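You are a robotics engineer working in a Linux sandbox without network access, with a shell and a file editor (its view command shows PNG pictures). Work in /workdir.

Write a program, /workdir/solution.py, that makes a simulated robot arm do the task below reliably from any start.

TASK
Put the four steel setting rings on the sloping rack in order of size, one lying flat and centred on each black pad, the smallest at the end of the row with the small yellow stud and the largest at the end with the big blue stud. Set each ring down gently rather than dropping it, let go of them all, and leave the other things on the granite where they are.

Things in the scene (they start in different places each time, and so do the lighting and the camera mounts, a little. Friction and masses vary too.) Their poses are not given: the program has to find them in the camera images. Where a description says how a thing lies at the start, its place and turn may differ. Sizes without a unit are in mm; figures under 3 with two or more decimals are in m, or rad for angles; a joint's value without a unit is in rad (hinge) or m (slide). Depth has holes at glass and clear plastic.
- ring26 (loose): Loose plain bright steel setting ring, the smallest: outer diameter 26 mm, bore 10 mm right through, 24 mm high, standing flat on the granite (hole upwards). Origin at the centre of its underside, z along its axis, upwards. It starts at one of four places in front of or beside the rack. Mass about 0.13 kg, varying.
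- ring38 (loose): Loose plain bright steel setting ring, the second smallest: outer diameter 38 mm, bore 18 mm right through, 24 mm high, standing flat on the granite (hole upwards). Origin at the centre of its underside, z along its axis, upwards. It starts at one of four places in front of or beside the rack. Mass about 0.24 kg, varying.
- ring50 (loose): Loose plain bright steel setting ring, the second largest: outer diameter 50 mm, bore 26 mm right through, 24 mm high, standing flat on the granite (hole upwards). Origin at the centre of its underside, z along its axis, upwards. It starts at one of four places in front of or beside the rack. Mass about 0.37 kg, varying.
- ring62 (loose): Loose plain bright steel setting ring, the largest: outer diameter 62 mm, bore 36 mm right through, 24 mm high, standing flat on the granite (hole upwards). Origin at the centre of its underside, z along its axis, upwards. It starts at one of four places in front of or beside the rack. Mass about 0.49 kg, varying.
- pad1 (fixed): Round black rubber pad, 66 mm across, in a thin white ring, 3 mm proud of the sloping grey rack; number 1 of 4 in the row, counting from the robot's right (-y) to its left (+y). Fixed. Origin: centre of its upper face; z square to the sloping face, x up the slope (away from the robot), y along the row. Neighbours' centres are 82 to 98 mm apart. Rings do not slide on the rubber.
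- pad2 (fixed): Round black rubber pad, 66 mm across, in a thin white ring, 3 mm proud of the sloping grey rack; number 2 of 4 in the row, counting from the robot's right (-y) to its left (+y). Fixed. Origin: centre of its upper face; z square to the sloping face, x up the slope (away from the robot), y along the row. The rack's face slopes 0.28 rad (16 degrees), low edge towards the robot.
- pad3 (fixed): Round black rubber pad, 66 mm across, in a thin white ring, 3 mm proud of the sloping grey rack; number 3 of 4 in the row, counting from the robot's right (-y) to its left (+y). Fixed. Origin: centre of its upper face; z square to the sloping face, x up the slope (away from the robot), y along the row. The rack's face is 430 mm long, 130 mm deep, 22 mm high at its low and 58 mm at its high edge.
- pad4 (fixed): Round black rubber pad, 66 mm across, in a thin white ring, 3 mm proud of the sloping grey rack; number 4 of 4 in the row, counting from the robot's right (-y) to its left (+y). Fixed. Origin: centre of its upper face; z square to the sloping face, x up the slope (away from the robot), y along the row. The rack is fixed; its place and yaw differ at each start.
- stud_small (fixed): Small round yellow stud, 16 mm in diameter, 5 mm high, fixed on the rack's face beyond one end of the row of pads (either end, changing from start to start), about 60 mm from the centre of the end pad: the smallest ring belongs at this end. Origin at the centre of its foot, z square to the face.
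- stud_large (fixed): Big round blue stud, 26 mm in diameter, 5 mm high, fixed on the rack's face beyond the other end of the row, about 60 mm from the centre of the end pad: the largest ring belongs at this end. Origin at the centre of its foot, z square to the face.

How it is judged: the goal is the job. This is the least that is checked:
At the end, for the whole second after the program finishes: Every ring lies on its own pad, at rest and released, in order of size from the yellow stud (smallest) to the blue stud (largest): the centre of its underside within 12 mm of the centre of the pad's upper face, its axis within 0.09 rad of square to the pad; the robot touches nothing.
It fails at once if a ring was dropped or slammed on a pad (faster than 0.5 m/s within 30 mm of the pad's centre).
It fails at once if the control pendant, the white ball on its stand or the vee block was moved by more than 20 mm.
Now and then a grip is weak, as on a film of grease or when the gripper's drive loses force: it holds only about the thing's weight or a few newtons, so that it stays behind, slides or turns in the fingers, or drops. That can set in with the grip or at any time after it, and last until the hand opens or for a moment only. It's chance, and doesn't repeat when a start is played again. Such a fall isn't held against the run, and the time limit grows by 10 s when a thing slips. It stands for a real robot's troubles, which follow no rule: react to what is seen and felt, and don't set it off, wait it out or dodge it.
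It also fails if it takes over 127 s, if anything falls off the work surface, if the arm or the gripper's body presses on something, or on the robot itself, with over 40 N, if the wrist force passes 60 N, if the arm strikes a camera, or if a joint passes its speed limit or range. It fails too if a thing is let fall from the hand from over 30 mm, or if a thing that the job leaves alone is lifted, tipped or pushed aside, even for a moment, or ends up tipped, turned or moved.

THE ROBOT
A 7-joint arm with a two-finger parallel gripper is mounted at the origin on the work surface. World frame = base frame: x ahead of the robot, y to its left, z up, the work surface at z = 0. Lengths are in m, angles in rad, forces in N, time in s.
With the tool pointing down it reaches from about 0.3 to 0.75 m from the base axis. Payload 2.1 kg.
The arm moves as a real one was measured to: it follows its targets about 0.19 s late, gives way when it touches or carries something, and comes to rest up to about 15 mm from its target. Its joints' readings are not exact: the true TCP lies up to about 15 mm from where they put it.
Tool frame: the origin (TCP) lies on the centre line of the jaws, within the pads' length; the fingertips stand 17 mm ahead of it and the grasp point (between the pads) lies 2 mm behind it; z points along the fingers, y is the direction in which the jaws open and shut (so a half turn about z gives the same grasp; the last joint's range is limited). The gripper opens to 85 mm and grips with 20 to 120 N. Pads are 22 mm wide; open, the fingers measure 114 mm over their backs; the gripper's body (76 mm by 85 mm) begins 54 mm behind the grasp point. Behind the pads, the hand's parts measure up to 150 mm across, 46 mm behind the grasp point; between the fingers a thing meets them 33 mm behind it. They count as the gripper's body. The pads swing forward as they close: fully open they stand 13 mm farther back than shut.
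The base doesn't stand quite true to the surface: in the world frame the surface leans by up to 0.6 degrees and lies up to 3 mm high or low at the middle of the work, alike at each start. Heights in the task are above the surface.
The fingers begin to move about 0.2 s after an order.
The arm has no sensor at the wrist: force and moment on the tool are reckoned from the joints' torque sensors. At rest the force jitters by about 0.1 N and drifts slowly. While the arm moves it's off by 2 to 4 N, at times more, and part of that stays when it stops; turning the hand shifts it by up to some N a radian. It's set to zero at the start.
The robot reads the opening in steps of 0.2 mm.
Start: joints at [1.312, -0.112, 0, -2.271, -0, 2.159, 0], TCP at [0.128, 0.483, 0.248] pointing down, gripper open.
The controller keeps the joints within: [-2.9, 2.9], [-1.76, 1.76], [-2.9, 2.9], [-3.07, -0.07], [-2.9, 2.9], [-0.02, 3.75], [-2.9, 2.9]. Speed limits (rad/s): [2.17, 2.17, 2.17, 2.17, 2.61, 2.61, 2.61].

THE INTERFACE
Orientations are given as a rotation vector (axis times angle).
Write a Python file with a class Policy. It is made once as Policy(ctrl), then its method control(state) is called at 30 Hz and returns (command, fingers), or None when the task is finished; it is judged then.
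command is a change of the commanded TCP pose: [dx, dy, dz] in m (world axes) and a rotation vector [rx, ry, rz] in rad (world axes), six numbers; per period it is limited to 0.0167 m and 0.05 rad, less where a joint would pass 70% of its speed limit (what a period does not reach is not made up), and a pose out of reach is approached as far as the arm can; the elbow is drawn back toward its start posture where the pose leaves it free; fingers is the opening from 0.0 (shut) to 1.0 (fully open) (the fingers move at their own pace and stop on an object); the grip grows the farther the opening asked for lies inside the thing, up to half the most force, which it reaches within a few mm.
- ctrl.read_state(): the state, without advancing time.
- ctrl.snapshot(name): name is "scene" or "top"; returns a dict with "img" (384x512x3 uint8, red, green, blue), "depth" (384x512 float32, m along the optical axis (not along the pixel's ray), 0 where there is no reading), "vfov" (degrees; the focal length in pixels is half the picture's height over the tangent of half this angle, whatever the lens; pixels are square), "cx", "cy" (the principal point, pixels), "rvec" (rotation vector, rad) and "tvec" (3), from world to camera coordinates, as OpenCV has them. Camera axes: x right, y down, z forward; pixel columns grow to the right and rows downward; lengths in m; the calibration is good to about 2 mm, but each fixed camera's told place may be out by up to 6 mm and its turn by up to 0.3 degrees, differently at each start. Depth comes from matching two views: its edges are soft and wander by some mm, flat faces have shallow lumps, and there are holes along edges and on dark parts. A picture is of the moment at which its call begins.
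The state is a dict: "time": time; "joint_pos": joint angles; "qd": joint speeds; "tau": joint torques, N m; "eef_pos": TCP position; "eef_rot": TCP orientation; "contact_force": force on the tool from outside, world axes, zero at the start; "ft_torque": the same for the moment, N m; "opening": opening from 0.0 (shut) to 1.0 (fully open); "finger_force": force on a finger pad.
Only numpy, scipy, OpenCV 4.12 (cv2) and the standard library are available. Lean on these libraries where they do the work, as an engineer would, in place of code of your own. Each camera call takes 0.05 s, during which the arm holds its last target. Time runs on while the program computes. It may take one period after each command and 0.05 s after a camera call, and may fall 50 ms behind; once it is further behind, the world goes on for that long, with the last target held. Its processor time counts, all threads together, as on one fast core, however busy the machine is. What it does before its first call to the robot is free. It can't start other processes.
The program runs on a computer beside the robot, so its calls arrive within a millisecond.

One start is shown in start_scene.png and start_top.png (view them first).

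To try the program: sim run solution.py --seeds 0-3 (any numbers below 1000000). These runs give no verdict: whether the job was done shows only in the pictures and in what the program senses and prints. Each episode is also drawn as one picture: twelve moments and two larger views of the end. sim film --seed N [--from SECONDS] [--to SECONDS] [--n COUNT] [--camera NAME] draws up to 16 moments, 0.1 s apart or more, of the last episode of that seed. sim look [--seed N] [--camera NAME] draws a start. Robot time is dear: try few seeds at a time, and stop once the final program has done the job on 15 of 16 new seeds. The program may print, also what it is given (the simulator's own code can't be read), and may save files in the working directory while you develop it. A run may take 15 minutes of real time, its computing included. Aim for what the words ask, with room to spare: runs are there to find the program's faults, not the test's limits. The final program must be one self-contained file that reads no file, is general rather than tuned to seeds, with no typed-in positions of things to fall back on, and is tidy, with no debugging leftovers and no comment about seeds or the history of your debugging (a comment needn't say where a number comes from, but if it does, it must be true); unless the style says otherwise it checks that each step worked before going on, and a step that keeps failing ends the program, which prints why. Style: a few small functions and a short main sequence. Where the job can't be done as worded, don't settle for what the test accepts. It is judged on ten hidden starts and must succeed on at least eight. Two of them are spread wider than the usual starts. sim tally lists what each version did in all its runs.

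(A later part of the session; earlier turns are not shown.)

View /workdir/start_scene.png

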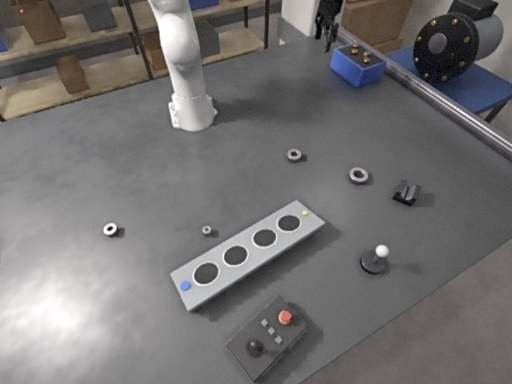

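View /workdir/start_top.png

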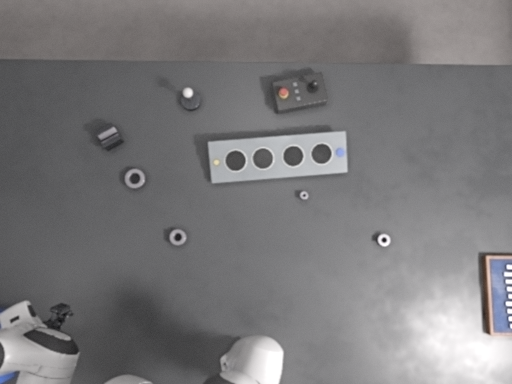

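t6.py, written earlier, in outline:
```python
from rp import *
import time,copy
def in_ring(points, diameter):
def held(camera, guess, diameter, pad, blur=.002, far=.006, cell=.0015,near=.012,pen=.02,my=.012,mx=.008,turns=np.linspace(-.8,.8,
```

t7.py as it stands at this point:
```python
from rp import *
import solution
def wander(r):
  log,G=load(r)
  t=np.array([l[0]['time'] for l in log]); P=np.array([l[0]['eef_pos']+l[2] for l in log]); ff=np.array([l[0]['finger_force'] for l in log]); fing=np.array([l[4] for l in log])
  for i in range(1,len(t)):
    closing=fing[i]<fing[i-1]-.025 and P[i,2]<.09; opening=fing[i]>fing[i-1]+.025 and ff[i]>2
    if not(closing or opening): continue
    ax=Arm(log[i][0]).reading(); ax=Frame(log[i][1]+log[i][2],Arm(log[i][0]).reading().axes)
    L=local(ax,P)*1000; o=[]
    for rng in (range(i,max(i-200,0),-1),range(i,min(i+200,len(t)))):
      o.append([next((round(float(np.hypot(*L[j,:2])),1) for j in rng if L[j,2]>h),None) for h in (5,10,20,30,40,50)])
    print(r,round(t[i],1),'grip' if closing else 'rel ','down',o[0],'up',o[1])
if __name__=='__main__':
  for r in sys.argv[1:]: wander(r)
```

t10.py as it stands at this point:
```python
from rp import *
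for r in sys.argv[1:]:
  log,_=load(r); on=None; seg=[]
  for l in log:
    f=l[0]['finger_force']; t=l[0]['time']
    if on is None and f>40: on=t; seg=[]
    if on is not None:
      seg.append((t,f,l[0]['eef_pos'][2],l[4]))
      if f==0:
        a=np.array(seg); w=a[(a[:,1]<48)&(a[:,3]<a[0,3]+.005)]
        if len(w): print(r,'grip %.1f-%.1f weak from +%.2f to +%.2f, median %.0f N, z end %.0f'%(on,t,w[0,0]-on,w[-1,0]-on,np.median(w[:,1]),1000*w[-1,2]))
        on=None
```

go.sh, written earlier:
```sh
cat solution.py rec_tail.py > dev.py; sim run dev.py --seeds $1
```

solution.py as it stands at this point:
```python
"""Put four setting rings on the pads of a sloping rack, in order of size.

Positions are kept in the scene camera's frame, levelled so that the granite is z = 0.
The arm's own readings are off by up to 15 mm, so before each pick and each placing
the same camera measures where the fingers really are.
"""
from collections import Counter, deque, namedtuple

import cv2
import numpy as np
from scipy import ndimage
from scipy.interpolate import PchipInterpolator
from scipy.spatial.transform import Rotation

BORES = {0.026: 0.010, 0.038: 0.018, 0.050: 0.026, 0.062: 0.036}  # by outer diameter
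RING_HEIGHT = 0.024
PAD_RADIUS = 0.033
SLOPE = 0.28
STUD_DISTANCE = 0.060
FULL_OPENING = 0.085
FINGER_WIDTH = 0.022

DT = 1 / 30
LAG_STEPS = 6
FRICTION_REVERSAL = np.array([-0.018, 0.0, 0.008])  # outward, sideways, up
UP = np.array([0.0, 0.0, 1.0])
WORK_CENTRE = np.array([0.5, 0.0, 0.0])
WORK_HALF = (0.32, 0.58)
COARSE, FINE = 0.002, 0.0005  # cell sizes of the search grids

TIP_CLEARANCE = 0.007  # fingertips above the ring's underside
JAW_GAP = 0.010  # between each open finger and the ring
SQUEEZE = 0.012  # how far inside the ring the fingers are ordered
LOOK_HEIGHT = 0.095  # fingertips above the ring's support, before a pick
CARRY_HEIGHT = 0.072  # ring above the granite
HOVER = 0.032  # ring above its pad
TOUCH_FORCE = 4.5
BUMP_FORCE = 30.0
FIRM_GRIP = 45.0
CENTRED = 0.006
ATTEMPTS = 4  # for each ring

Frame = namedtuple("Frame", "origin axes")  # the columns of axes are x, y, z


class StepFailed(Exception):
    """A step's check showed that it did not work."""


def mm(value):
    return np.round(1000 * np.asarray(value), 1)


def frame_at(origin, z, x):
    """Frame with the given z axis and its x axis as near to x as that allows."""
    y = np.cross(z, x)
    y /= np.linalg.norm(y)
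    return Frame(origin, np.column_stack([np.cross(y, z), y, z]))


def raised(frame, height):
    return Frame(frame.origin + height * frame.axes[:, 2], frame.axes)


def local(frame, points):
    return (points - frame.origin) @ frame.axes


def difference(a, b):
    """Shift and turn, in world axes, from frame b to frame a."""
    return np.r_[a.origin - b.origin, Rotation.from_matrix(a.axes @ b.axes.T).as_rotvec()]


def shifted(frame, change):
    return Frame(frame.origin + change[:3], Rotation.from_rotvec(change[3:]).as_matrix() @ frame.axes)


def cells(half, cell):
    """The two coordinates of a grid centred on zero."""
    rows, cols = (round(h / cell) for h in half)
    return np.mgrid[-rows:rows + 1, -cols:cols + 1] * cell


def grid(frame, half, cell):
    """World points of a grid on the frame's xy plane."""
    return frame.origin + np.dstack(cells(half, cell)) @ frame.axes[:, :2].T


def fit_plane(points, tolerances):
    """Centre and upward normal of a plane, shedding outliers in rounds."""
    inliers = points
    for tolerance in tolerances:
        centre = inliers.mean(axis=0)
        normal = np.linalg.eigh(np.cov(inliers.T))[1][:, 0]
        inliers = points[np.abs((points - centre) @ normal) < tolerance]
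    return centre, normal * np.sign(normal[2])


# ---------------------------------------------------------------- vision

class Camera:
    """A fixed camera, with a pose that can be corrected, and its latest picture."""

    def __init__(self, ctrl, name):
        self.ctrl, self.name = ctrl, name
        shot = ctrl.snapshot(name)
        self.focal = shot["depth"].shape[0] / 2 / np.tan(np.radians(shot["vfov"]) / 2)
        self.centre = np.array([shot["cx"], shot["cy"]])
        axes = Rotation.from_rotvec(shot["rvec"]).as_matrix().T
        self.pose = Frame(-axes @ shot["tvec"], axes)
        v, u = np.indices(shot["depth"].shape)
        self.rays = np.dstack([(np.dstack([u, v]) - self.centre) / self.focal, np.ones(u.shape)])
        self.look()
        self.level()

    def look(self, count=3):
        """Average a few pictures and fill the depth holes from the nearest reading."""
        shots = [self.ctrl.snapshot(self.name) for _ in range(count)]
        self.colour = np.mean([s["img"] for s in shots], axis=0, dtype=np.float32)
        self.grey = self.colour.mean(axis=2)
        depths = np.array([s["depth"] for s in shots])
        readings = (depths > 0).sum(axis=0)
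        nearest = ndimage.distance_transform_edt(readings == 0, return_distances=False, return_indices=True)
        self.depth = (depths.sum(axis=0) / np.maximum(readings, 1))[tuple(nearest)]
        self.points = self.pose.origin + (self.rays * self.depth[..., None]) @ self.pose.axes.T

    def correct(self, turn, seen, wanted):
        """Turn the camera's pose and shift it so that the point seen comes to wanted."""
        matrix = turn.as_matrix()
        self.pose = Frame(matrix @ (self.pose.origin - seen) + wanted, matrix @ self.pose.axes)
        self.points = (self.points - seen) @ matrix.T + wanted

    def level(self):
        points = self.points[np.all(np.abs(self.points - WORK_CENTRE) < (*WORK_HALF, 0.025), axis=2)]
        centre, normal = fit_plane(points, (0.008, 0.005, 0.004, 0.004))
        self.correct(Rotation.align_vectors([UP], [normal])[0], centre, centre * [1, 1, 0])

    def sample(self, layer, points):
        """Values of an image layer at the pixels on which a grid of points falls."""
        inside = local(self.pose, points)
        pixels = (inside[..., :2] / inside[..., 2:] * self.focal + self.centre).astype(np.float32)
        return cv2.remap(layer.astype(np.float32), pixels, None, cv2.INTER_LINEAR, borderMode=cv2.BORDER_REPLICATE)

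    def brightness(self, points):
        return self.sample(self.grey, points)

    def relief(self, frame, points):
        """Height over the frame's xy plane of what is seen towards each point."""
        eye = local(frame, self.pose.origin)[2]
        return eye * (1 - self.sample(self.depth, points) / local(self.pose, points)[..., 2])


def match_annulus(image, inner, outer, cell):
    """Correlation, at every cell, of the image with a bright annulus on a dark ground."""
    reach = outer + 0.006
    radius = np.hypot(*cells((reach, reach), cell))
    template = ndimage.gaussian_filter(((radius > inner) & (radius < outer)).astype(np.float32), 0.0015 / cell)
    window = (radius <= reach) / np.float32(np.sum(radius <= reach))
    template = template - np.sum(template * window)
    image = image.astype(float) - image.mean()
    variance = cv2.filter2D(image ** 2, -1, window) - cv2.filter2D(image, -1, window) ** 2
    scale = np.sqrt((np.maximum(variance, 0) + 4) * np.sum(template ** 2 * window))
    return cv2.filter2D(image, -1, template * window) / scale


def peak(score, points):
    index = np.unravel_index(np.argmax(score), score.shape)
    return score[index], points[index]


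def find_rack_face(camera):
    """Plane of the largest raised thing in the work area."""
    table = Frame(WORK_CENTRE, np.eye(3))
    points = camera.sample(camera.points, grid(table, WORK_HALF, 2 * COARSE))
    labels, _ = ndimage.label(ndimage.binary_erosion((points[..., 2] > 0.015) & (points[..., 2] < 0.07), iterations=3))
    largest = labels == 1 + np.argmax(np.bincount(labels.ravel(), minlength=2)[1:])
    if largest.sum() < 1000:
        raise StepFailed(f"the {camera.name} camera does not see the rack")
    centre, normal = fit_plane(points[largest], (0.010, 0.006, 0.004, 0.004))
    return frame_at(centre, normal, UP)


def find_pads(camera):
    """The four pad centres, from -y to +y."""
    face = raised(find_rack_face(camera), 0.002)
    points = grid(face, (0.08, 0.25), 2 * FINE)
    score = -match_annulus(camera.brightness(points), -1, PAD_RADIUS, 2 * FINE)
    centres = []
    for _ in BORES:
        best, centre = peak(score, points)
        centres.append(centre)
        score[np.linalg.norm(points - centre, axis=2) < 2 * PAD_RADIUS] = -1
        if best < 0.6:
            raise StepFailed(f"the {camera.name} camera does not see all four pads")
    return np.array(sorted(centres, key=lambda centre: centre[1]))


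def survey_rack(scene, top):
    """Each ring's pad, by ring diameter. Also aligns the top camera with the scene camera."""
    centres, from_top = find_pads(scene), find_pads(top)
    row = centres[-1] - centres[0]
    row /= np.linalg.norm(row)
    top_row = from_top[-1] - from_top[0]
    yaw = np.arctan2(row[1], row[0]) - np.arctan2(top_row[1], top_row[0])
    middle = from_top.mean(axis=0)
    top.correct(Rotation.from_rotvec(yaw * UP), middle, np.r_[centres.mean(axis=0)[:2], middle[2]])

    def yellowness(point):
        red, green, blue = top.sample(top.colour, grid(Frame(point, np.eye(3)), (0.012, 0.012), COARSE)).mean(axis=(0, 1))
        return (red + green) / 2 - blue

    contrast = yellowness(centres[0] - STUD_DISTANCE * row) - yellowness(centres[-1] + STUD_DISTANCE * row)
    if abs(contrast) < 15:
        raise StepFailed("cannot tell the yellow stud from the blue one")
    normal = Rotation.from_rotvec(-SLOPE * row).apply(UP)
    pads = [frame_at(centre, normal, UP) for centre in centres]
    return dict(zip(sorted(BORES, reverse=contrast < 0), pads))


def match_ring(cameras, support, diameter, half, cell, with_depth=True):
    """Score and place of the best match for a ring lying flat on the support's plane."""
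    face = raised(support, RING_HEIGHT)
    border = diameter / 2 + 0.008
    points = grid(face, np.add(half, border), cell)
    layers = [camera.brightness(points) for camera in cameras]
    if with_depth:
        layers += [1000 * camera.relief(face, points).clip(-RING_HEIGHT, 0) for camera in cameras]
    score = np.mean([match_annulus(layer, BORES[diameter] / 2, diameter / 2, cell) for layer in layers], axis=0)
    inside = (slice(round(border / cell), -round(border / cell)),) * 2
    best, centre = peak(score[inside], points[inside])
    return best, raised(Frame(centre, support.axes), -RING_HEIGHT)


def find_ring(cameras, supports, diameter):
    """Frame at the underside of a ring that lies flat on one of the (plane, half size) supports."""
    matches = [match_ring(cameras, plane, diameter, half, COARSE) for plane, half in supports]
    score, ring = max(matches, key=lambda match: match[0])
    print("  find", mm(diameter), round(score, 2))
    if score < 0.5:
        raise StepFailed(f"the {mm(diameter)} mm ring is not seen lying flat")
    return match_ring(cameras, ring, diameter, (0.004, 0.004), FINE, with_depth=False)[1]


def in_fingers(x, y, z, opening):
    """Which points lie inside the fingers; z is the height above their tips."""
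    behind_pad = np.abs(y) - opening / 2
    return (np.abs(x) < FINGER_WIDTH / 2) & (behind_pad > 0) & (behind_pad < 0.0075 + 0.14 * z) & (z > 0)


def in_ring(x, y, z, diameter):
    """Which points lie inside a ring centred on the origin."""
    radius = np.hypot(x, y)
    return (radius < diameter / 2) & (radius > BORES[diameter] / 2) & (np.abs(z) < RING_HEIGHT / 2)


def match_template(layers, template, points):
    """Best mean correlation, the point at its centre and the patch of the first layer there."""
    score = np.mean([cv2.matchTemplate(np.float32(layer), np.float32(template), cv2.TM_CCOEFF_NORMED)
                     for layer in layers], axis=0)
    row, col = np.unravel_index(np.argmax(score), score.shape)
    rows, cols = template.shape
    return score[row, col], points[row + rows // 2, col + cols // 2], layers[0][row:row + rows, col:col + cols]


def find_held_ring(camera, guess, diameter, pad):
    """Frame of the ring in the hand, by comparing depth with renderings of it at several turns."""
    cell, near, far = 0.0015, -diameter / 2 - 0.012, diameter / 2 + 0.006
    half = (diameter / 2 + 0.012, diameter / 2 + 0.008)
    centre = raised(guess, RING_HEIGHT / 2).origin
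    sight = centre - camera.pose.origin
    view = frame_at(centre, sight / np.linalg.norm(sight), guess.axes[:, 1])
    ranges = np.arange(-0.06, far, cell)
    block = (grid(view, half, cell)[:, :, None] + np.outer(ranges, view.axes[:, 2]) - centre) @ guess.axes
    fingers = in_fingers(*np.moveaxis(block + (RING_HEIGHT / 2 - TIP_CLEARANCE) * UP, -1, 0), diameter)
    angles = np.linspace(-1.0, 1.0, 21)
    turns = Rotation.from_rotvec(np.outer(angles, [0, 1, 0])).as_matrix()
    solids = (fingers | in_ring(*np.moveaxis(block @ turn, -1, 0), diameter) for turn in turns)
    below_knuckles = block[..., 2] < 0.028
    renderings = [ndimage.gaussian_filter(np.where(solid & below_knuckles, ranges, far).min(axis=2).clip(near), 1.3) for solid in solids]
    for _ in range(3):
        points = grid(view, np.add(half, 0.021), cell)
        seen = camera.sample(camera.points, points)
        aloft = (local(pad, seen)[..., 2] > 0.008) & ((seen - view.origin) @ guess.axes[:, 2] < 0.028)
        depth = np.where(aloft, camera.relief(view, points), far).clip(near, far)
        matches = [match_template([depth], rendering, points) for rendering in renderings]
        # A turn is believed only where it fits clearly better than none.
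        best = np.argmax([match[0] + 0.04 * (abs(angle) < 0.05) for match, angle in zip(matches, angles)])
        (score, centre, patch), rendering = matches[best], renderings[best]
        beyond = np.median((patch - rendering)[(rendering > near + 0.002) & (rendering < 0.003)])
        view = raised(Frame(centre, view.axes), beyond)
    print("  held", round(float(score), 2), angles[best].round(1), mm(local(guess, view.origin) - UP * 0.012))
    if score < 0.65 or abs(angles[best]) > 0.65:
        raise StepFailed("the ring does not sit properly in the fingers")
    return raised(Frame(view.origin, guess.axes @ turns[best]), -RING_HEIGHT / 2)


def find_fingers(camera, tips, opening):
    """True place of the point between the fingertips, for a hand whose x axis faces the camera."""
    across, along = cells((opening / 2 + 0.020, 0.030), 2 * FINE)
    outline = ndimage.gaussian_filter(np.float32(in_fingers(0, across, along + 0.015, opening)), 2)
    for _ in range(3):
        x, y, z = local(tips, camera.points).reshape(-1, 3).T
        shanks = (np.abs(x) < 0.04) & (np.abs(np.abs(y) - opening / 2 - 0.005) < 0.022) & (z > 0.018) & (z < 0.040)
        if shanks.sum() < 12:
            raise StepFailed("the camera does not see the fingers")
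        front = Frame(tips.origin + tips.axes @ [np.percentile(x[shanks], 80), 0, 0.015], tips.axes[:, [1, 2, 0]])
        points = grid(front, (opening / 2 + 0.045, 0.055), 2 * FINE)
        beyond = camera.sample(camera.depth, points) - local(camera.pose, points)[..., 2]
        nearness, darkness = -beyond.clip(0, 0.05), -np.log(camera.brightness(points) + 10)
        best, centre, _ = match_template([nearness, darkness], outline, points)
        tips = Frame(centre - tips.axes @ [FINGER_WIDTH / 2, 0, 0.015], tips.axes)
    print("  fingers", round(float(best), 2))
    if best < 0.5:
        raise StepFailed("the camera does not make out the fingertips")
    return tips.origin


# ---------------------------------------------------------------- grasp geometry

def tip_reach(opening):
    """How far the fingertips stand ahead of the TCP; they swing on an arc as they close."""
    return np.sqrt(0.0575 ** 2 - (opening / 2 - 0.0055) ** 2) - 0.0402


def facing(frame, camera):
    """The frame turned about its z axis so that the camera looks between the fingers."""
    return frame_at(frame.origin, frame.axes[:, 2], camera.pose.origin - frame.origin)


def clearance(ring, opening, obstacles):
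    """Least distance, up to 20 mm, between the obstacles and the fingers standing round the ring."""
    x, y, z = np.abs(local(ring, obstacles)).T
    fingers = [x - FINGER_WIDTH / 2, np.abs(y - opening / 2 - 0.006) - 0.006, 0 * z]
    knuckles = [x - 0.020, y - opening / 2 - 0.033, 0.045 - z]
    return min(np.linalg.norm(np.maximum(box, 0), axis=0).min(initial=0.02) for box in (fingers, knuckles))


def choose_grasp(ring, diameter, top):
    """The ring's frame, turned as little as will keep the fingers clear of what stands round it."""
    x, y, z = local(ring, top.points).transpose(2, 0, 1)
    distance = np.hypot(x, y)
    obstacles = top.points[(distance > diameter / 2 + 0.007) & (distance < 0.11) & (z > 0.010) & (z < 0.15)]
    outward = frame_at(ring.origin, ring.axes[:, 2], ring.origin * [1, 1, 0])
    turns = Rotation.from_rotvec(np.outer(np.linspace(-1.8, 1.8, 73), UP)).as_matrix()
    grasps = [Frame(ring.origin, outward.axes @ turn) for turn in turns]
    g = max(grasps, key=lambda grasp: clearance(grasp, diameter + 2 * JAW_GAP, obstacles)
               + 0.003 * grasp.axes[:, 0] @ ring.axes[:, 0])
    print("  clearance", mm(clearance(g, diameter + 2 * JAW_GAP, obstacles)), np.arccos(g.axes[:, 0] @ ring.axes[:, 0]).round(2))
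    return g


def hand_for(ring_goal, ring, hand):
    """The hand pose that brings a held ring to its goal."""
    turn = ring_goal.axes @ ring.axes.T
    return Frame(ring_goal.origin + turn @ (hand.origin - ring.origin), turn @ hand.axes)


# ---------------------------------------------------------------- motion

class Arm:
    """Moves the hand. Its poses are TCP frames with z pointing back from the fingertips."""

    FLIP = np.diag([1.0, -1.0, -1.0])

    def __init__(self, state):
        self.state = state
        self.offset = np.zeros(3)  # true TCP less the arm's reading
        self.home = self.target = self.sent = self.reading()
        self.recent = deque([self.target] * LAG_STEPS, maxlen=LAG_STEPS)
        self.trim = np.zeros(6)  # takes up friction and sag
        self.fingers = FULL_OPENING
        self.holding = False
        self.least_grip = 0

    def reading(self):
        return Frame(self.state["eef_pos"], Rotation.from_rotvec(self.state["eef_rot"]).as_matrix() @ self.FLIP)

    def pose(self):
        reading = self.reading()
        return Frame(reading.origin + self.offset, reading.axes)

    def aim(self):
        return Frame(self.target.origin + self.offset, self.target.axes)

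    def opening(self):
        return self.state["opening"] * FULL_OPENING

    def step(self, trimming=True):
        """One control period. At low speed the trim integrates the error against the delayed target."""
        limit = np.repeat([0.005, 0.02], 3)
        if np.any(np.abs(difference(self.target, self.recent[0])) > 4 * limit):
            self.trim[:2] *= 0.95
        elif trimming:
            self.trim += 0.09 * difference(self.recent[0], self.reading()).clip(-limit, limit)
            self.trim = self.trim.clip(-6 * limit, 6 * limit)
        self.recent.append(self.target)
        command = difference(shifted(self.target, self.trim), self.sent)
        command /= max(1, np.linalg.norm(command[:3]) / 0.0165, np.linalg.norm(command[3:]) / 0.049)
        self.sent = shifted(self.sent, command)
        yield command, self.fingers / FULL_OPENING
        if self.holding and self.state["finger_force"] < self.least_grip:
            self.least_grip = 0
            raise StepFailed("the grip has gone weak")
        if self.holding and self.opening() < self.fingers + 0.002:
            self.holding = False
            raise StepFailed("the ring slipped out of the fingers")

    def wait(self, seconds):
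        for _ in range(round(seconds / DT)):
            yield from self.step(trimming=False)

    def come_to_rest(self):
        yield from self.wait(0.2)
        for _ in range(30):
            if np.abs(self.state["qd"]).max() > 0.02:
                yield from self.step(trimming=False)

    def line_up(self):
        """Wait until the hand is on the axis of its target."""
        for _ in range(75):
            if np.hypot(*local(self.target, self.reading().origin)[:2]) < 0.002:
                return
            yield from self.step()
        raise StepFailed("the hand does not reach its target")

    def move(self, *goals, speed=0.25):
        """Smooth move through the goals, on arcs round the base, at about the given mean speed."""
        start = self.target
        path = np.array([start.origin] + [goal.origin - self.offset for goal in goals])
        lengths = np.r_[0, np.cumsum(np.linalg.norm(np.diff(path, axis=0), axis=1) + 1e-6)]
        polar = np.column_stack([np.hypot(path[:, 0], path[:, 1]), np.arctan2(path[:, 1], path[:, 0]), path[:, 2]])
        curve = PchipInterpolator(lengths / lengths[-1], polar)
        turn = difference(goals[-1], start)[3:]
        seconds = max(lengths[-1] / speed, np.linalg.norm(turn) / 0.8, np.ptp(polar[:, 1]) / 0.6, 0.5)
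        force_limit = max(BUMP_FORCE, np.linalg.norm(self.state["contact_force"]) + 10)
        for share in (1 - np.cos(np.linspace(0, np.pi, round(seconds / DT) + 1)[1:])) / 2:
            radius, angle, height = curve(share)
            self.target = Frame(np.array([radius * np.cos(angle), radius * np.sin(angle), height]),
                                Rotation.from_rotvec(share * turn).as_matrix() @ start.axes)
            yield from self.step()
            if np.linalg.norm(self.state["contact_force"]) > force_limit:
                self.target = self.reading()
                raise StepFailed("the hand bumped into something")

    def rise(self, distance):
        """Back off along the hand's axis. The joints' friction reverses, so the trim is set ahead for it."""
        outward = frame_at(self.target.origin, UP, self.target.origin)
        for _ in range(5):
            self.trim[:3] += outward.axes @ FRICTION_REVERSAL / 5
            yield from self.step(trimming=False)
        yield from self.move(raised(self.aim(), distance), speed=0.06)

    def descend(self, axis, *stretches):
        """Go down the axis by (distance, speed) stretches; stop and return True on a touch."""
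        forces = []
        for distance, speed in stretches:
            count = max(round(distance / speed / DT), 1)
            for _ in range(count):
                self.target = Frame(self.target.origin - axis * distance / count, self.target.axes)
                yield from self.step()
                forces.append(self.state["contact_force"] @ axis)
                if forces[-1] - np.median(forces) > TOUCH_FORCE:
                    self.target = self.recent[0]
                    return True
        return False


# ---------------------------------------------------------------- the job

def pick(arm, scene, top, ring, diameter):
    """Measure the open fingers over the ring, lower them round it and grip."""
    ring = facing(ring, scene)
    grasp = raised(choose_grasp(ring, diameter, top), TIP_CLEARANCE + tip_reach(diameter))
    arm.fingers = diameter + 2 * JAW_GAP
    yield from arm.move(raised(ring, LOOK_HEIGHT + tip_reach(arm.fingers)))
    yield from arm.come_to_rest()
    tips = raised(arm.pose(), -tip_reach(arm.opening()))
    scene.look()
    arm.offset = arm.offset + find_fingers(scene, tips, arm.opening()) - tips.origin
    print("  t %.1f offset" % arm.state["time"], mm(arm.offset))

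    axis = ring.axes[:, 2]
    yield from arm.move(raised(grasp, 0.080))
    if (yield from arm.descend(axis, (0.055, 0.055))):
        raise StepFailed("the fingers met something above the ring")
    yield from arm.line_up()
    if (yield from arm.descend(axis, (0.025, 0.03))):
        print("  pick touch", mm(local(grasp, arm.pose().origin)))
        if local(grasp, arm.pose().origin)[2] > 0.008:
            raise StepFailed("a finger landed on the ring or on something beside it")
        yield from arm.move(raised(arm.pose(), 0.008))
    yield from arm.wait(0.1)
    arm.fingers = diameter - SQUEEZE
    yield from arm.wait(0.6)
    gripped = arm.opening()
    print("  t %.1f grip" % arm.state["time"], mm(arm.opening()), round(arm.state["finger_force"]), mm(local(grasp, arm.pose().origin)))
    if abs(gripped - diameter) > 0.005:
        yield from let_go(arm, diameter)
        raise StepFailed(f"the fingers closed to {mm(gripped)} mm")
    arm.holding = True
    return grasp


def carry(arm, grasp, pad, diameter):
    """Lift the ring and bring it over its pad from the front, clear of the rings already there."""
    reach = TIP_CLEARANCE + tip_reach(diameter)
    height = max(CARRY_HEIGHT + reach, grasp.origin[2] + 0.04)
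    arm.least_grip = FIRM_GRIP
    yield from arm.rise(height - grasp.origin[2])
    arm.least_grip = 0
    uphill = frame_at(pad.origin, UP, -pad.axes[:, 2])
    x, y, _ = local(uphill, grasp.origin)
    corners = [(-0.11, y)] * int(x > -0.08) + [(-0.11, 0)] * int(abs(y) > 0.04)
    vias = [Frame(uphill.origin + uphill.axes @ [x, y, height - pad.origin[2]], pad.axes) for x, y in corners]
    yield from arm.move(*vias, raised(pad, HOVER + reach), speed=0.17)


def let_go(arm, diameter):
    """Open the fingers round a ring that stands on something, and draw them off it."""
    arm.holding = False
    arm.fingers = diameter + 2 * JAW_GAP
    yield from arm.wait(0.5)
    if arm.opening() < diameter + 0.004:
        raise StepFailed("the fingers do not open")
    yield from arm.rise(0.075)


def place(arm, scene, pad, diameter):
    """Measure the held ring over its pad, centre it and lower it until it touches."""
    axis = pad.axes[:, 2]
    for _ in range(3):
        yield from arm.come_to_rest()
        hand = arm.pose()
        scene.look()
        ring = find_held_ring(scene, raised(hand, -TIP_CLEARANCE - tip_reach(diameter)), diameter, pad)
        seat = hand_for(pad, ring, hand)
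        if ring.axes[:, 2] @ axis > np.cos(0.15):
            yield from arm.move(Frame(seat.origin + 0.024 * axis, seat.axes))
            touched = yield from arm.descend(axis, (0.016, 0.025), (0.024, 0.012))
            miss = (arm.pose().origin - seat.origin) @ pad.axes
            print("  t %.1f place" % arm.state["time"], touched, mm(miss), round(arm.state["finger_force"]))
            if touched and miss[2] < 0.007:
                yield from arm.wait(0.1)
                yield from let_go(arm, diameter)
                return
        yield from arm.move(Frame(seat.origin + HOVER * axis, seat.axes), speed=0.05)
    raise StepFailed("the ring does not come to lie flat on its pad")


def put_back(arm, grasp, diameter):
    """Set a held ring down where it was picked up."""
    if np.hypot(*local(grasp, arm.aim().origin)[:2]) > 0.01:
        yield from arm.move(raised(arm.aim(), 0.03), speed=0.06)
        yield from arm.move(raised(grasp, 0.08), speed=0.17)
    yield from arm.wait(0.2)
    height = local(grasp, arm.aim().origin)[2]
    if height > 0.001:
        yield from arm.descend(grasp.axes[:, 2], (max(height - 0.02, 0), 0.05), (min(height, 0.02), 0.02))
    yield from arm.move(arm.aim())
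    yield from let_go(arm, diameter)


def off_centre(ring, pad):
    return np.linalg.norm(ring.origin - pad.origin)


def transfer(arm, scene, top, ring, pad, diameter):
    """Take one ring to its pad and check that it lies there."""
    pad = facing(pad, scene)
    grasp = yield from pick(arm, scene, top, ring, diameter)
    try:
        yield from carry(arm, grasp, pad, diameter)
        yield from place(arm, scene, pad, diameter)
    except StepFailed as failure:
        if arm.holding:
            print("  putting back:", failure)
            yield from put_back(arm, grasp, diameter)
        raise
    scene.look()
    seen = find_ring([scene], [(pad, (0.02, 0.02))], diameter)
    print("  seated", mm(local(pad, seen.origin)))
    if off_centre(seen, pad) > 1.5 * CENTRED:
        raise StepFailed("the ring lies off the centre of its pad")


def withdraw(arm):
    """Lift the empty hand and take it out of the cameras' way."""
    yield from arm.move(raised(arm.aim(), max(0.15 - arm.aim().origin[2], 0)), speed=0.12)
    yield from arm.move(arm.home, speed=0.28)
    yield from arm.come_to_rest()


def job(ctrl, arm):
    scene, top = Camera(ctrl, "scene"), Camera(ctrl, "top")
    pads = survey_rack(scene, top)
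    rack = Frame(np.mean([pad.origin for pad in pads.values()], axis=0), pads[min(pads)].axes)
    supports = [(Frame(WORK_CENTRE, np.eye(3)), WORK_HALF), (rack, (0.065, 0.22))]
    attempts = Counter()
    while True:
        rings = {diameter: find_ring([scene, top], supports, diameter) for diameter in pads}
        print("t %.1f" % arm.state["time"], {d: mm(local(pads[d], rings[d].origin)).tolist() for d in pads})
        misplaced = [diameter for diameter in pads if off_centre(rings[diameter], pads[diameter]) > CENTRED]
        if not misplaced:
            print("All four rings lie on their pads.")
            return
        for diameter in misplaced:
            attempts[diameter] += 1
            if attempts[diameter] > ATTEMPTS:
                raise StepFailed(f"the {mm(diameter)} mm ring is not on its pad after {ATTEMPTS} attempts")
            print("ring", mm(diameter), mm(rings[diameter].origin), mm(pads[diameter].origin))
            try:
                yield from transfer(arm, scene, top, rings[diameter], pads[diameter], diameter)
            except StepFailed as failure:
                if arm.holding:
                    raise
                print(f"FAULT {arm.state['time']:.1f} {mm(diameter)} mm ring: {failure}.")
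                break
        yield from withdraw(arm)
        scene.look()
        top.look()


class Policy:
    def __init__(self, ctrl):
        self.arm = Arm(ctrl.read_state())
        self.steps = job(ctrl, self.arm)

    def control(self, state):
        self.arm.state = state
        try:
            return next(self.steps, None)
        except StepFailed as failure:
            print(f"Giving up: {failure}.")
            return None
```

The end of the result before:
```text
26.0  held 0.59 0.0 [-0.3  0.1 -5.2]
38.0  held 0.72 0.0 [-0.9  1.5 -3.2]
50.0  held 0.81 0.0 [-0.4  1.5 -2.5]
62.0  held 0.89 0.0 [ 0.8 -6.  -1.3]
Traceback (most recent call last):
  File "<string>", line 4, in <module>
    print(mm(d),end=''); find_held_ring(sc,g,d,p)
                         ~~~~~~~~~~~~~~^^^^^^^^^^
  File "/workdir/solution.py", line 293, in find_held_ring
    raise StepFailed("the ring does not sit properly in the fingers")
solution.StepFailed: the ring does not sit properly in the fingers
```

```bash
cd /workdir; python3 - <<'E'
s=open('solution.py').read()
def rep(a,b):
    global s
    assert s.count(a)==1,a
    s=s.replace(a,b)
rep('''    below_knuckles = block[..., 2] < 0.028
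''','')
rep('solid & below_knuckles','solid')
rep('''        aloft = (local(pad, seen)[..., 2] > 0.008) & ((seen - view.origin) @ guess.axes[:, 2] < 0.028)
        depth = np.where(aloft, camera.relief(view, points), far).clip(near, far)
''','''        _, y, z = np.moveaxis((seen - view.origin) @ guess.axes, -1, 0)
        rack, palm = local(pad, seen)[..., 2] < 0.008, (z > 0.028) & (np.abs(y) < 0.4 * diameter)
        depth = np.where(rack | palm, far, camera.relief(view, points)).clip(near, far)
''')
open('solution.py','w').write(s)
E
python3 -c "
from t6 import *
for sc,g,d,p in getdata(('r224500','r254286','r210077','r218342','r233996','r247623')):
    print(mm(d),end=''); find_held_ring(sc,g,d,p)
" | sort
```

```text
26.0  held 0.93 0.0 [ 0.8 -3.   0.7]
26.0  held 0.94 0.0 [ 5.9  1.5 -0.1]
26.0  held 0.94 0.0 [-0.3 -0.  -0.3]
26.0  held 0.95 0.0 [-1.1  1.5 -1.2]
26.0  held 0.96 0.0 [-0.5  1.5 -0.6]
38.0  held 0.95 0.0 [-0.5  0.  -0.6]
38.0  held 0.96 0.0 [ 1.5  1.5 -0.6]
38.0  held 0.96 0.0 [-0.4 -0.  -0.4]
38.0  held 0.96 0.0 [-3.6 -1.5  2.7]
38.0  held 0.96 0.0 [-4.8 -9.   5.7]
38.0  held 0.96 0.0 [-5.6 -6.   2.8]
50.0  held 0.93 0.0 [-1.5 -0.  -1.7]
50.0  held 0.94 0.0 [ 0.6 -0.  -1.6]
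50.0  held 0.94 0.0 [-3.2  0.  -3.2]
50.0  held 0.95 0.0 [ 0.5 -0.  -1.6]
50.0  held 0.95 0.0 [-1.3  1.5 -1.2]
50.0  held 0.95 0.0 [-1.3  1.5 -1.2]
62.0  held 0.89 0.0 [-1.  -1.5 -1.1]
62.0  held 0.9 0.0 [ 1.  -6.  -1.1]
62.0  held 0.91 0.0 [ 3.   1.5 -1.1]
62.0  held 0.92 0.0 [ 1.2 -7.5 -1. ]
62.0  held 0.92 0.0 [ 3.   3.  -1.3]
62.0  held 0.92 0.0 [-0.4 -7.5 -0.4]
```

```bash
cd /workdir; python3 - <<'E'
s=open('solution.py').read()
def between(a,b,new):
    global s
    i=s.index(a); j=s.index(b,i); s=s[:i]+new+s[j:]
def rep(a,b):
    global s
    assert s.count(a)==1,a
    s=s.replace(a,b)
between('    def rise(','    def descend(','''    def rise(self, distance):
        yield from self.move(raised(self.aim(), distance), speed=0.06)

''')
between('FRICTION_REVERSAL =','UP =','FRICTION_LEAD = np.array([-0.009, 0.0, 0.004])  # outward, sideways, up: what a rising hand falls short by\n')
between('    def step(','        command /=','''    def step(self, trimming=True):
        """One control period: the order leads the target by the friction, plus an integrated trim."""
        limit = np.repeat([0.005, 0.02], 3)
        if trimming and np.all(np.abs(difference(self.target, self.recent[0])) < 4 * limit):
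            self.trim += 0.09 * difference(self.recent[0], self.reading()).clip(-limit, limit)
            self.trim = self.trim.clip(-6 * limit, 6 * limit)
        travel = self.target.origin - self.recent[-1].origin
        if trimming and np.linalg.norm(travel) > 1e-5:
            self.climb += np.clip(travel[2] / np.linalg.norm(travel) - self.climb, -0.35, 0.35)
        self.recent.append(self.target)
        lead = self.climb * frame_at(self.target.origin, UP, self.target.origin).axes @ FRICTION_LEAD
        command = difference(shifted(self.target, self.trim + np.r_[lead, 0, 0, 0]), self.sent)
''')
rep('''        self.trim = np.zeros(6)  # takes up friction and sag
''','''        self.trim = np.zeros(6)
        self.climb = 0.0  # from -1 going straight down to 1 going straight up
''')
between('''        yield from arm.move(raised(arm.aim(), 0.03), speed=0.06)''','def off_centre','''        yield from arm.rise(0.03)
        yield from arm.move(raised(grasp, 0.08), speed=0.17)
    height = local(grasp, arm.aim().origin)[2]
    yield from arm.descend(grasp.axes[:, 2], (max(height - 0.02, 0), 0.05), (min(height, 0.02) + 0.003, 0.015))
    yield from arm.wait(0.2)
    yield from let_go(arm, diameter)


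''')
open('solution.py','w').write(s)
E
time sh go.sh 7-10 > out.txt; grep -v "find\|fingers 0" out.txt; R=$(grep -o "r[0-9]\{6\}" out.txt); python3 t7.py $R | sed 's/r[0-9]* //'; python3 t10.py $R
```

```text
seed 7: ran (73.1 s, 2.07 s of it while the program computed)
  peaks (forces smoothed over 0.04 s; joint_speed as a share of its limit): {'wrist_N': 12.66, 'joint_speed': 0.64}
  printed:
    rec /workdir/data/r237112
    t 0.0 {0.026: [-3.5, -152.3, -43.4], 0.038: [-135.6, 255.7, -5.7], 0.05: [-65.8, -468.8, -25.8], 0.062: [-183.4, -101.8, 7.8]}
    ring 26.0 [ 536.5 -147.     0. ] [545.5   5.3  42.7]
      clearance 20.0 0.78
      t 5.5 offset [-8.1  9.3 -4.8]
      t 10.2 grip 23.6 59 [-3.8 -3.4  1.3]
      held 0.91 0.0 [ 1.1 -4.5 -1. ]
      t 16.1 place True [ 0.3 -0.3  0.5] 69
      seated [ 9.5 -1.  -0. ]
    FAULT 18.0 26.0 mm ring: the ring lies off the centre of its pad.
    t 22.1 {0.026: [5.5, -2.0, 0.3], 0.038: [-135.6, 255.7, -5.7], 0.05: [-65.8, -468.8, -25.8], 0.062: [-183.4, -101.8, 7.8]}
    ring 38.0 [457.5 359.5   0. ] [555.8  90.6  43. ]
      clearance 20.0 0.02
      t 27.0 offset [-12.5   5.1 -10.7]
      t 30.7 grip 36.0 61 [ 0.2 -3.  -1. ]
      held 0.9 0.0 [0.1 1.5 0.1]
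      t 36.5 place True [-1.3  0.3  0. ] 61
      seated [1.5 0.5 0. ]
    ring 50.0 [ 455.5 -279.     0. ] [565.5 180.1  43. ]
      clearance 20.0 0.02
      t 41.3 offset [-7.8  9.4 -7.6]
      t 44.7 grip 48.4 63 [-1.   1.  -1.5]
      held 0.96 0.0 [ 1.3 -6.   1. ]
      t 52.7 place True [0.1 0.4 2.2] 71
      seated [5.5 1.5 0. ]
    ring 62.0 [387.5 191.    0. ] [576.5 271.5  43.2]
      clearance 20.0 0.01
      t 55.8 offset [-10.3   5.1  -5.6]
      t 59.4 grip 58.9 71 [ 0.2  1.8 -1.9]
      held 0.92 0.0 [-0.8 -1.5 -2.3]
      t 64.6 place True [ 0.2 -0.9 -1.7] 71
      seated [6. 0. 0.]
    t 71.0 {0.026: [5.5, -2.0, 0.3], 0.038: [-0.3, 0.5, 0.1], 0.05: [2.3, -1.0, -0.1], 0.062: [0.5, -1.0, -0.3]}
    All four rings lie on their pads.
seed 8: ran (80.51 s, 2.16 s of it while the program computed)
  peaks (forces smoothed over 0.04 s; joint_speed as a share of its limit): {'wrist_N': 11.64, 'joint_speed': 0.51}
  printed:
    rec /workdir/data/r194775
    t 0.0 {0.026: [-161.7, -111.4, 1.7], 0.038: [-152.6, 259.4, -1.2], 0.05: [-215.9, 57.1, 17.0], 0.062: [-184.0, -663.6, 7.9]}
    ring 26.0 [ 529.5 -118.     0. ] [671.9  10.2  43. ]
      clearance 20.0 0.02
      t 5.1 offset [ -3.1   6.1 -10.9]
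      t 9.3 grip 22.9 61 [-5.3 -0.2  1. ]
      putting back: the grip has gone weak
    FAULT 11.5 26.0 mm ring: the grip has gone weak.
    t 15.8 {0.026: [-161.8, -112.9, 1.8], 0.038: [-152.6, 259.4, -1.2], 0.05: [-215.9, 57.1, 17.0], 0.062: [-184.0, -663.6, 7.9]}
    ring 26.0 [ 529.5 -119.5    0. ] [671.9  10.2  43. ]
      clearance 20.0 0.02
      t 21.1 offset [ -2.1   6.9 -10.9]
      t 24.3 grip 23.2 61 [-1.4  0.  -1.4]
      held 0.92 0.0 [ 1.  -3.   1.1]
      t 29.6 place True [-0.6  0.6  1.1] 61
      seated [ 4.5 -0.  -0. ]
    ring 38.0 [488. 341.   0.] [662.4  99.7  43.3]
      clearance 20.0 0.02
      t 33.4 offset [-4.2  3.2 -9.9]
      t 36.8 grip 34.6 62 [ 0.  -1.3 -1.8]
      held 0.95 0.0 [-1.8  1.5  0.4]
      t 42.6 place True [-1.3 -0.8  0.2] 63
      seated [ 0. -2. -0.]
    ring 50.0 [435. 220.   0.] [652.3 187.1  43.3]
      clearance 20.0 0.02
      t 46.0 offset [-4.   1.8 -7.9]
      t 49.6 grip 47.2 68 [ 0.5  1.9 -1.7]
      held 0.94 0.0 [-1.6  1.5 -1.5]
      t 55.0 place True [-0.2 -1.  -0.6] 68
      seated [ 2.5 -3.  -0. ]
    ring 62.0 [ 538. -400.    0.] [641.5 279.5  43.3]
      clearance 20.0 0.02
      t 59.8 offset [ 3.   7.6 -7.8]
      t 63.5 grip 58.9 66 [-1.   2.1  0.1]
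      held 0.93 0.0 [ 2.6 -9.   0.1]
      t 71.9 place True [-0.8  1.3 -0.8] 66
      seated [ 5.5 -0.5  0. ]
    t 78.2 {0.026: [1.8, -1.7, 0.1], 0.038: [-2.9, -0.8, 0.0], 0.05: [-1.1, -2.8, -0.0], 0.062: [1.7, -2.2, -0.1]}
    All four rings lie on their pads.
seed 9: ran (74.31 s, 2.26 s of it while the program computed)
  peaks (forces smoothed over 0.04 s; joint_speed as a share of its limit): {'wrist_N': 12.76, 'joint_speed': 0.44}
  printed:
    rec /workdir/data/r247787
    t 0.0 {0.062: [-95.3, 497.1, -17.3], 0.05: [-169.3, -166.4, 4.0], 0.038: [-162.0, -39.8, 1.9], 0.026: [-125.8, -8.3, -8.5]}
    ring 62.0 [521. 356.   0.] [ 662.8 -128.3   43. ]
      clearance 20.0 0.94
      t 5.3 offset [-14.1   9.1  -9.6]
      t 10.2 grip 59.2 43 [-2.7 -2.4  2. ]
      putting back: the grip has gone weak
    FAULT 12.4 62.0 mm ring: the grip has gone weak.
    t 15.8 {0.062: [-95.0, 491.1, -17.4], 0.05: [-169.3, -166.4, 4.0], 0.038: [-162.0, -39.8, 1.9], 0.026: [-125.8, -8.8, -8.5]}
    ring 62.0 [522. 350.   0.] [ 662.8 -128.3   43. ]
      clearance 20.0 0.02
      t 20.6 offset [-14.    9.1  -8.6]
      t 23.8 grip 60.3 67 [ 0.1 -0.3 -0.3]
      held 0.89 0.0 [ 2.1  1.5 -2.2]
      t 31.1 place True [-1.6 -1.5 -0. ] 67
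      seated [-1.  0. -0.]
    ring 50.0 [ 509.  -226.5    0. ] [653.2 -42.9  43. ]
      clearance 20.0 0.01
      t 34.2 offset [-8.7 12.1 -6.6]
      t 37.9 grip 47.9 64 [ 1.1 -1.6 -1.5]
      held 0.94 0.0 [-1.2 -3.   0.9]
      t 43.2 place True [ 0.   0.5 -0.2] 64
      seated [ 1.  1. -0.]
    ring 38.0 [492.   -7.5   0. ] [642.8  49.5  43. ]
      clearance 20.0 0.02
      t 46.3 offset [-11.7   9.1  -6.6]
      t 50.0 grip 35.1 61 [ 1.5  0.5 -2.1]
      held 0.96 0.0 [-0.8 -0.   1.4]
      t 54.5 place True [-1.3 -0.4  1.1] 62
      seated [-0.5 -1.   0. ]
    ring 26.0 [516. 116.   0.] [632.8 138.   43. ]
      clearance 20.0 0.01
      t 57.4 offset [-12.2   9.4  -5.6]
      t 61.1 grip 23.4 60 [ 1.1  1.  -2. ]
      held 0.96 0.0 [ 0.5 -1.5  0.5]
      t 65.8 place True [-0.5 -1.2 -0. ] 60
      seated [-0.5 -1.  -0. ]
    t 71.9 {0.062: [-3.0, -0.3, -0.0], 0.05: [0.0, 0.2, -0.0], 0.038: [-1.5, -0.2, -0.0], 0.026: [-1.5, -0.3, -0.0]}
    All four rings lie on their pads.
seed 10: ran (64.75 s, 1.68 s of it while the program computed)
  peaks (forces smoothed over 0.04 s; joint_speed as a share of its limit): {'wrist_N': 13.05, 'joint_speed': 0.57}
  printed:
    rec /workdir/data/r257859
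    t 0.0 {0.062: [-164.2, 473.8, 2.3], 0.05: [-194.3, 174.9, 11.0], 0.038: [-93.0, -411.2, -18.1], 0.026: [-192.7, -142.3, 10.5]}
    ring 62.0 [507. 257.   0.] [ 597.  -234.5   43.1]
      clearance 20.0 0.01
      t 5.2 offset [-8.3 10.8 -8.8]
      t 9.5 grip 60.1 67 [-1.  -3.   2.7]
      held 0.93 0.0 [ 3.2  1.5 -5.3]
      t 17.4 place True [-0.   0.2  0.5] 67
      seated [0.5 0.5 0. ]
    ring 50.0 [447.5  61.5   0. ] [ 610.7 -138.4   43.1]
      clearance 20.0 0.01
      t 21.0 offset [-7.1 10.2 -5.8]
      t 24.7 grip 48.1 63 [ 1.7  0.9 -1.7]
      held 0.92 0.0 [ 0.7  1.5 -1.4]
      t 30.9 place True [-0.5  0.3 -0. ] 63
      seated [-1.   0.5  0. ]
    ring 38.0 [ 481.5 -446.5    0. ] [623.1 -51.3  43.1]
      clearance 20.0 0.01
      t 34.6 offset [ -0.5  13.2 -10.7]
      t 38.2 grip 36.0 60 [-1.1  2.4 -1.1]
      held 0.94 0.0 [-2.9 -4.5  3.5]
      t 44.9 place True [-0.6 -0.2  0.8] 61
      seated [ 0.  -0.5  0. ]
    ring 26.0 [429.5 -76.5   0. ] [635.8  37.8  43.1]
      clearance 20.0 0.0
      t 48.0 offset [-5.8 11.7 -6.7]
      t 51.2 grip 23.4 59 [-1.7 -0.1 -1.3]
      held 0.95 0.0 [ 0.7 -1.5  0.7]
      t 56.5 place True [-0.3 -0.2  1.6] 60
      seated [ 3. -1.  0.]
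    t 62.5 {0.062: [-1.0, 0.3, 0.0], 0.05: [-1.5, 0.7, 0.0], 0.038: [-1.0, -0.8, 0.0], 0.026: [0.5, -1.8, 0.0]}
    All four rings lie on their pads.
seed 7 drawn, picture: /workdir/pics/film_24_7.png
seed 8 drawn, picture: /workdir/pics/film_24_8.png
seed 9 drawn, picture: /workdir/pics/film_24_9.png
seed 10 drawn, picture: /workdir/pics/film_24_10.png
4 run
9.6 grip down [4.7, 4.4, 1.8, 5.7, 5.3, 4.6] up [4.7, 6.6, 5.5, 5.3, 5.6, 5.7]
16.2 rel  down [0.5, 0.5, 2.7, 6.2, 7.9, 25.1] up [1.5, 1.4, 1.8, 2.6, 3.0, 3.0]
30.1 grip down [3.0, 2.7, 1.1, 6.3, 6.4, 6.6] up [7.9, 6.7, 5.9, 6.0, 6.1, 5.7]
36.6 rel  down [1.2, 2.8, 5.0, 6.6, 1.6, 21.6] up [4.3, 4.3, 2.9, 1.1, 0.4, 1.3]
44.1 grip down [1.3, 0.8, 0.7, 3.5, 4.0, 2.8] up [9.5, 8.4, 7.3, 7.0, 6.9, 6.5]
52.8 rel  down [0.5, 0.6, 2.0, 7.3, 19.0, 34.7] up [1.4, 0.6, 0.7, 0.8, 1.8, 2.6]
58.8 grip down [1.1, 1.1, 1.0, 3.4, 2.9, 2.9] up [8.6, 8.2, 6.7, 5.5, 4.7, 4.5]
64.7 rel  down [0.4, 2.0, 4.5, 2.3, 14.3, 43.1] up [2.6, 0.7, 1.1, 1.9, 2.8, 3.2]
8.7 grip down [4.9, 4.6, 3.2, 5.9, 5.7, 5.7] up [4.9, 2.4, 1.6, 2.1, 2.9, 3.4]
9.8 rel  down [5.8, 4.9, 4.2, 5.7, 5.7, 5.6] up [5.1, 3.0, 1.6, 1.9, 2.6, 3.4]
23.7 grip down [1.2, 0.9, 0.8, 0.2, 1.2, 3.3] up [6.9, 5.8, 4.7, 4.6, 5.2, 5.5]
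29.7 rel  down [0.9, 2.0, 4.6, 8.0, 9.6, 21.2] up [4.5, 3.6, 0.5, 1.0, 2.0, 2.4]
36.2 grip down [1.4, 0.9, 0.8, 3.4, 3.7, 2.1] up [8.6, 7.2, 5.6, 5.4, 5.8, 5.9]
42.8 rel  down [0.4, 1.3, 1.3, 5.1, 8.0, 21.9] up [0.7, 0.9, 1.1, 2.2, 2.5, 2.5]
49.0 grip down [1.1, 1.3, 0.9, 4.4, 4.2, 4.3] up [6.3, 5.5, 4.5, 4.0, 3.8, 4.0]
55.1 rel  down [0.9, 1.6, 5.5, 6.4, 8.1, 25.0] up [1.8, 3.3, 1.1, 1.9, 2.6, 2.9]
62.9 grip down [3.4, 3.0, 1.0, 5.2, 5.3, 2.7] up [3.4, 8.3, 7.3, 7.1, 7.1, 6.6]
72.0 rel  down [0.7, 2.3, 3.5, 5.0, 18.5, 33.5] up [2.6, 0.3, 0.6, 1.6, 1.6, 0.9]
9.6 grip down [5.3, 4.9, 3.1, 4.6, 3.1, 2.5] up [5.3, 1.9, 1.3, 1.7, 2.5, 3.4]
10.7 rel  down [3.6, 5.1, 4.4, 4.9, 3.8, 2.7] up [5.0, 2.5, 1.2, 1.4, 2.0, 2.9]
23.2 grip down [1.2, 0.9, 0.6, 0.4, 1.8, 3.6] up [9.3, 7.6, 6.6, 6.4, 6.5, 6.5]
31.2 rel  down [2.3, 2.3, 4.5, 5.9, 8.0, 25.0] up [8.4, 3.1, 2.5, 1.8, 1.2, 1.0]
37.3 grip down [1.4, 1.7, 1.1, 4.7, 4.5, 4.7] up [5.8, 4.5, 3.0, 2.6, 2.6, 3.2]
43.3 rel  down [0.7, 0.3, 2.9, 3.6, 9.4, 23.6] up [4.6, 1.8, 2.0, 2.0, 1.9, 1.7]
49.4 grip down [1.3, 1.4, 0.5, 2.2, 2.3, 3.0] up [4.8, 4.1, 3.1, 2.9, 3.0, 3.6]
54.6 rel  down [0.7, 2.6, 4.7, 4.6, 7.4, 34.7] up [2.0, 2.2, 0.5, 1.1, 1.7, 2.0]
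60.5 grip down [1.1, 1.5, 0.3, 3.5, 3.6, 4.3] up [3.7, 2.9, 1.9, 1.7, 2.0, 2.8]
65.9 rel  down [1.1, 1.1, 4.1, 4.7, 0.7, 16.2] up [3.2, 2.2, 0.9, 2.6, 3.2, 3.3]
8.9 grip down [5.1, 4.7, 2.6, 4.2, 4.1, 4.2] up [5.1, 10.4, 9.9, 9.2, 8.7, 7.7]
17.5 rel  down [2.8, 2.5, 4.6, 7.0, 14.6, 39.5] up [9.6, 4.9, 2.9, 1.8, 1.5, 1.3]
24.1 grip down [1.1, 1.0, 0.9, 4.2, 3.7, 3.5] up [7.1, 6.4, 5.3, 4.8, 4.5, 4.6]
31.0 rel  down [0.8, 3.5, 5.7, 7.5, 9.0, 29.3] up [3.1, 4.0, 2.4, 1.2, 1.2, 1.8]
37.6 grip down [2.9, 2.5, 1.2, 5.5, 5.4, 2.9] up [8.7, 6.9, 5.0, 4.8, 5.4, 5.7]
45.0 rel  down [0.5, 1.2, 1.9, 3.1, 10.3, 21.4] up [0.4, 0.8, 0.8, 1.6, 2.2, 2.7]
50.6 grip down [1.5, 1.2, 1.1, 0.8, 0.9, 1.0] up [6.3, 5.7, 5.0, 4.7, 4.6, 4.4]
56.6 rel  down [1.6, 3.5, 5.1, 5.8, 10.5, 31.1] up [5.1, 4.8, 2.1, 1.2, 1.9, 2.8]
r237112 grip 44.5-53.0 weak from +7.70 to +7.70, median 47 N, z end 80
r194775 grip 9.1-10.0 weak from +0.27 to +0.67, median 8 N, z end 35
r194775 grip 36.5-43.0 weak from +0.00 to +0.00, median 42 N, z end 30
r247787 grip 10.0-10.9 weak from +0.20 to +0.67, median 19 N, z end 29
r247787 grip 49.7-54.8 weak from +0.00 to +0.00, median 48 N, z end 27

real	1m49.867s
user	0m0.034s
sys	0m0.010s
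```

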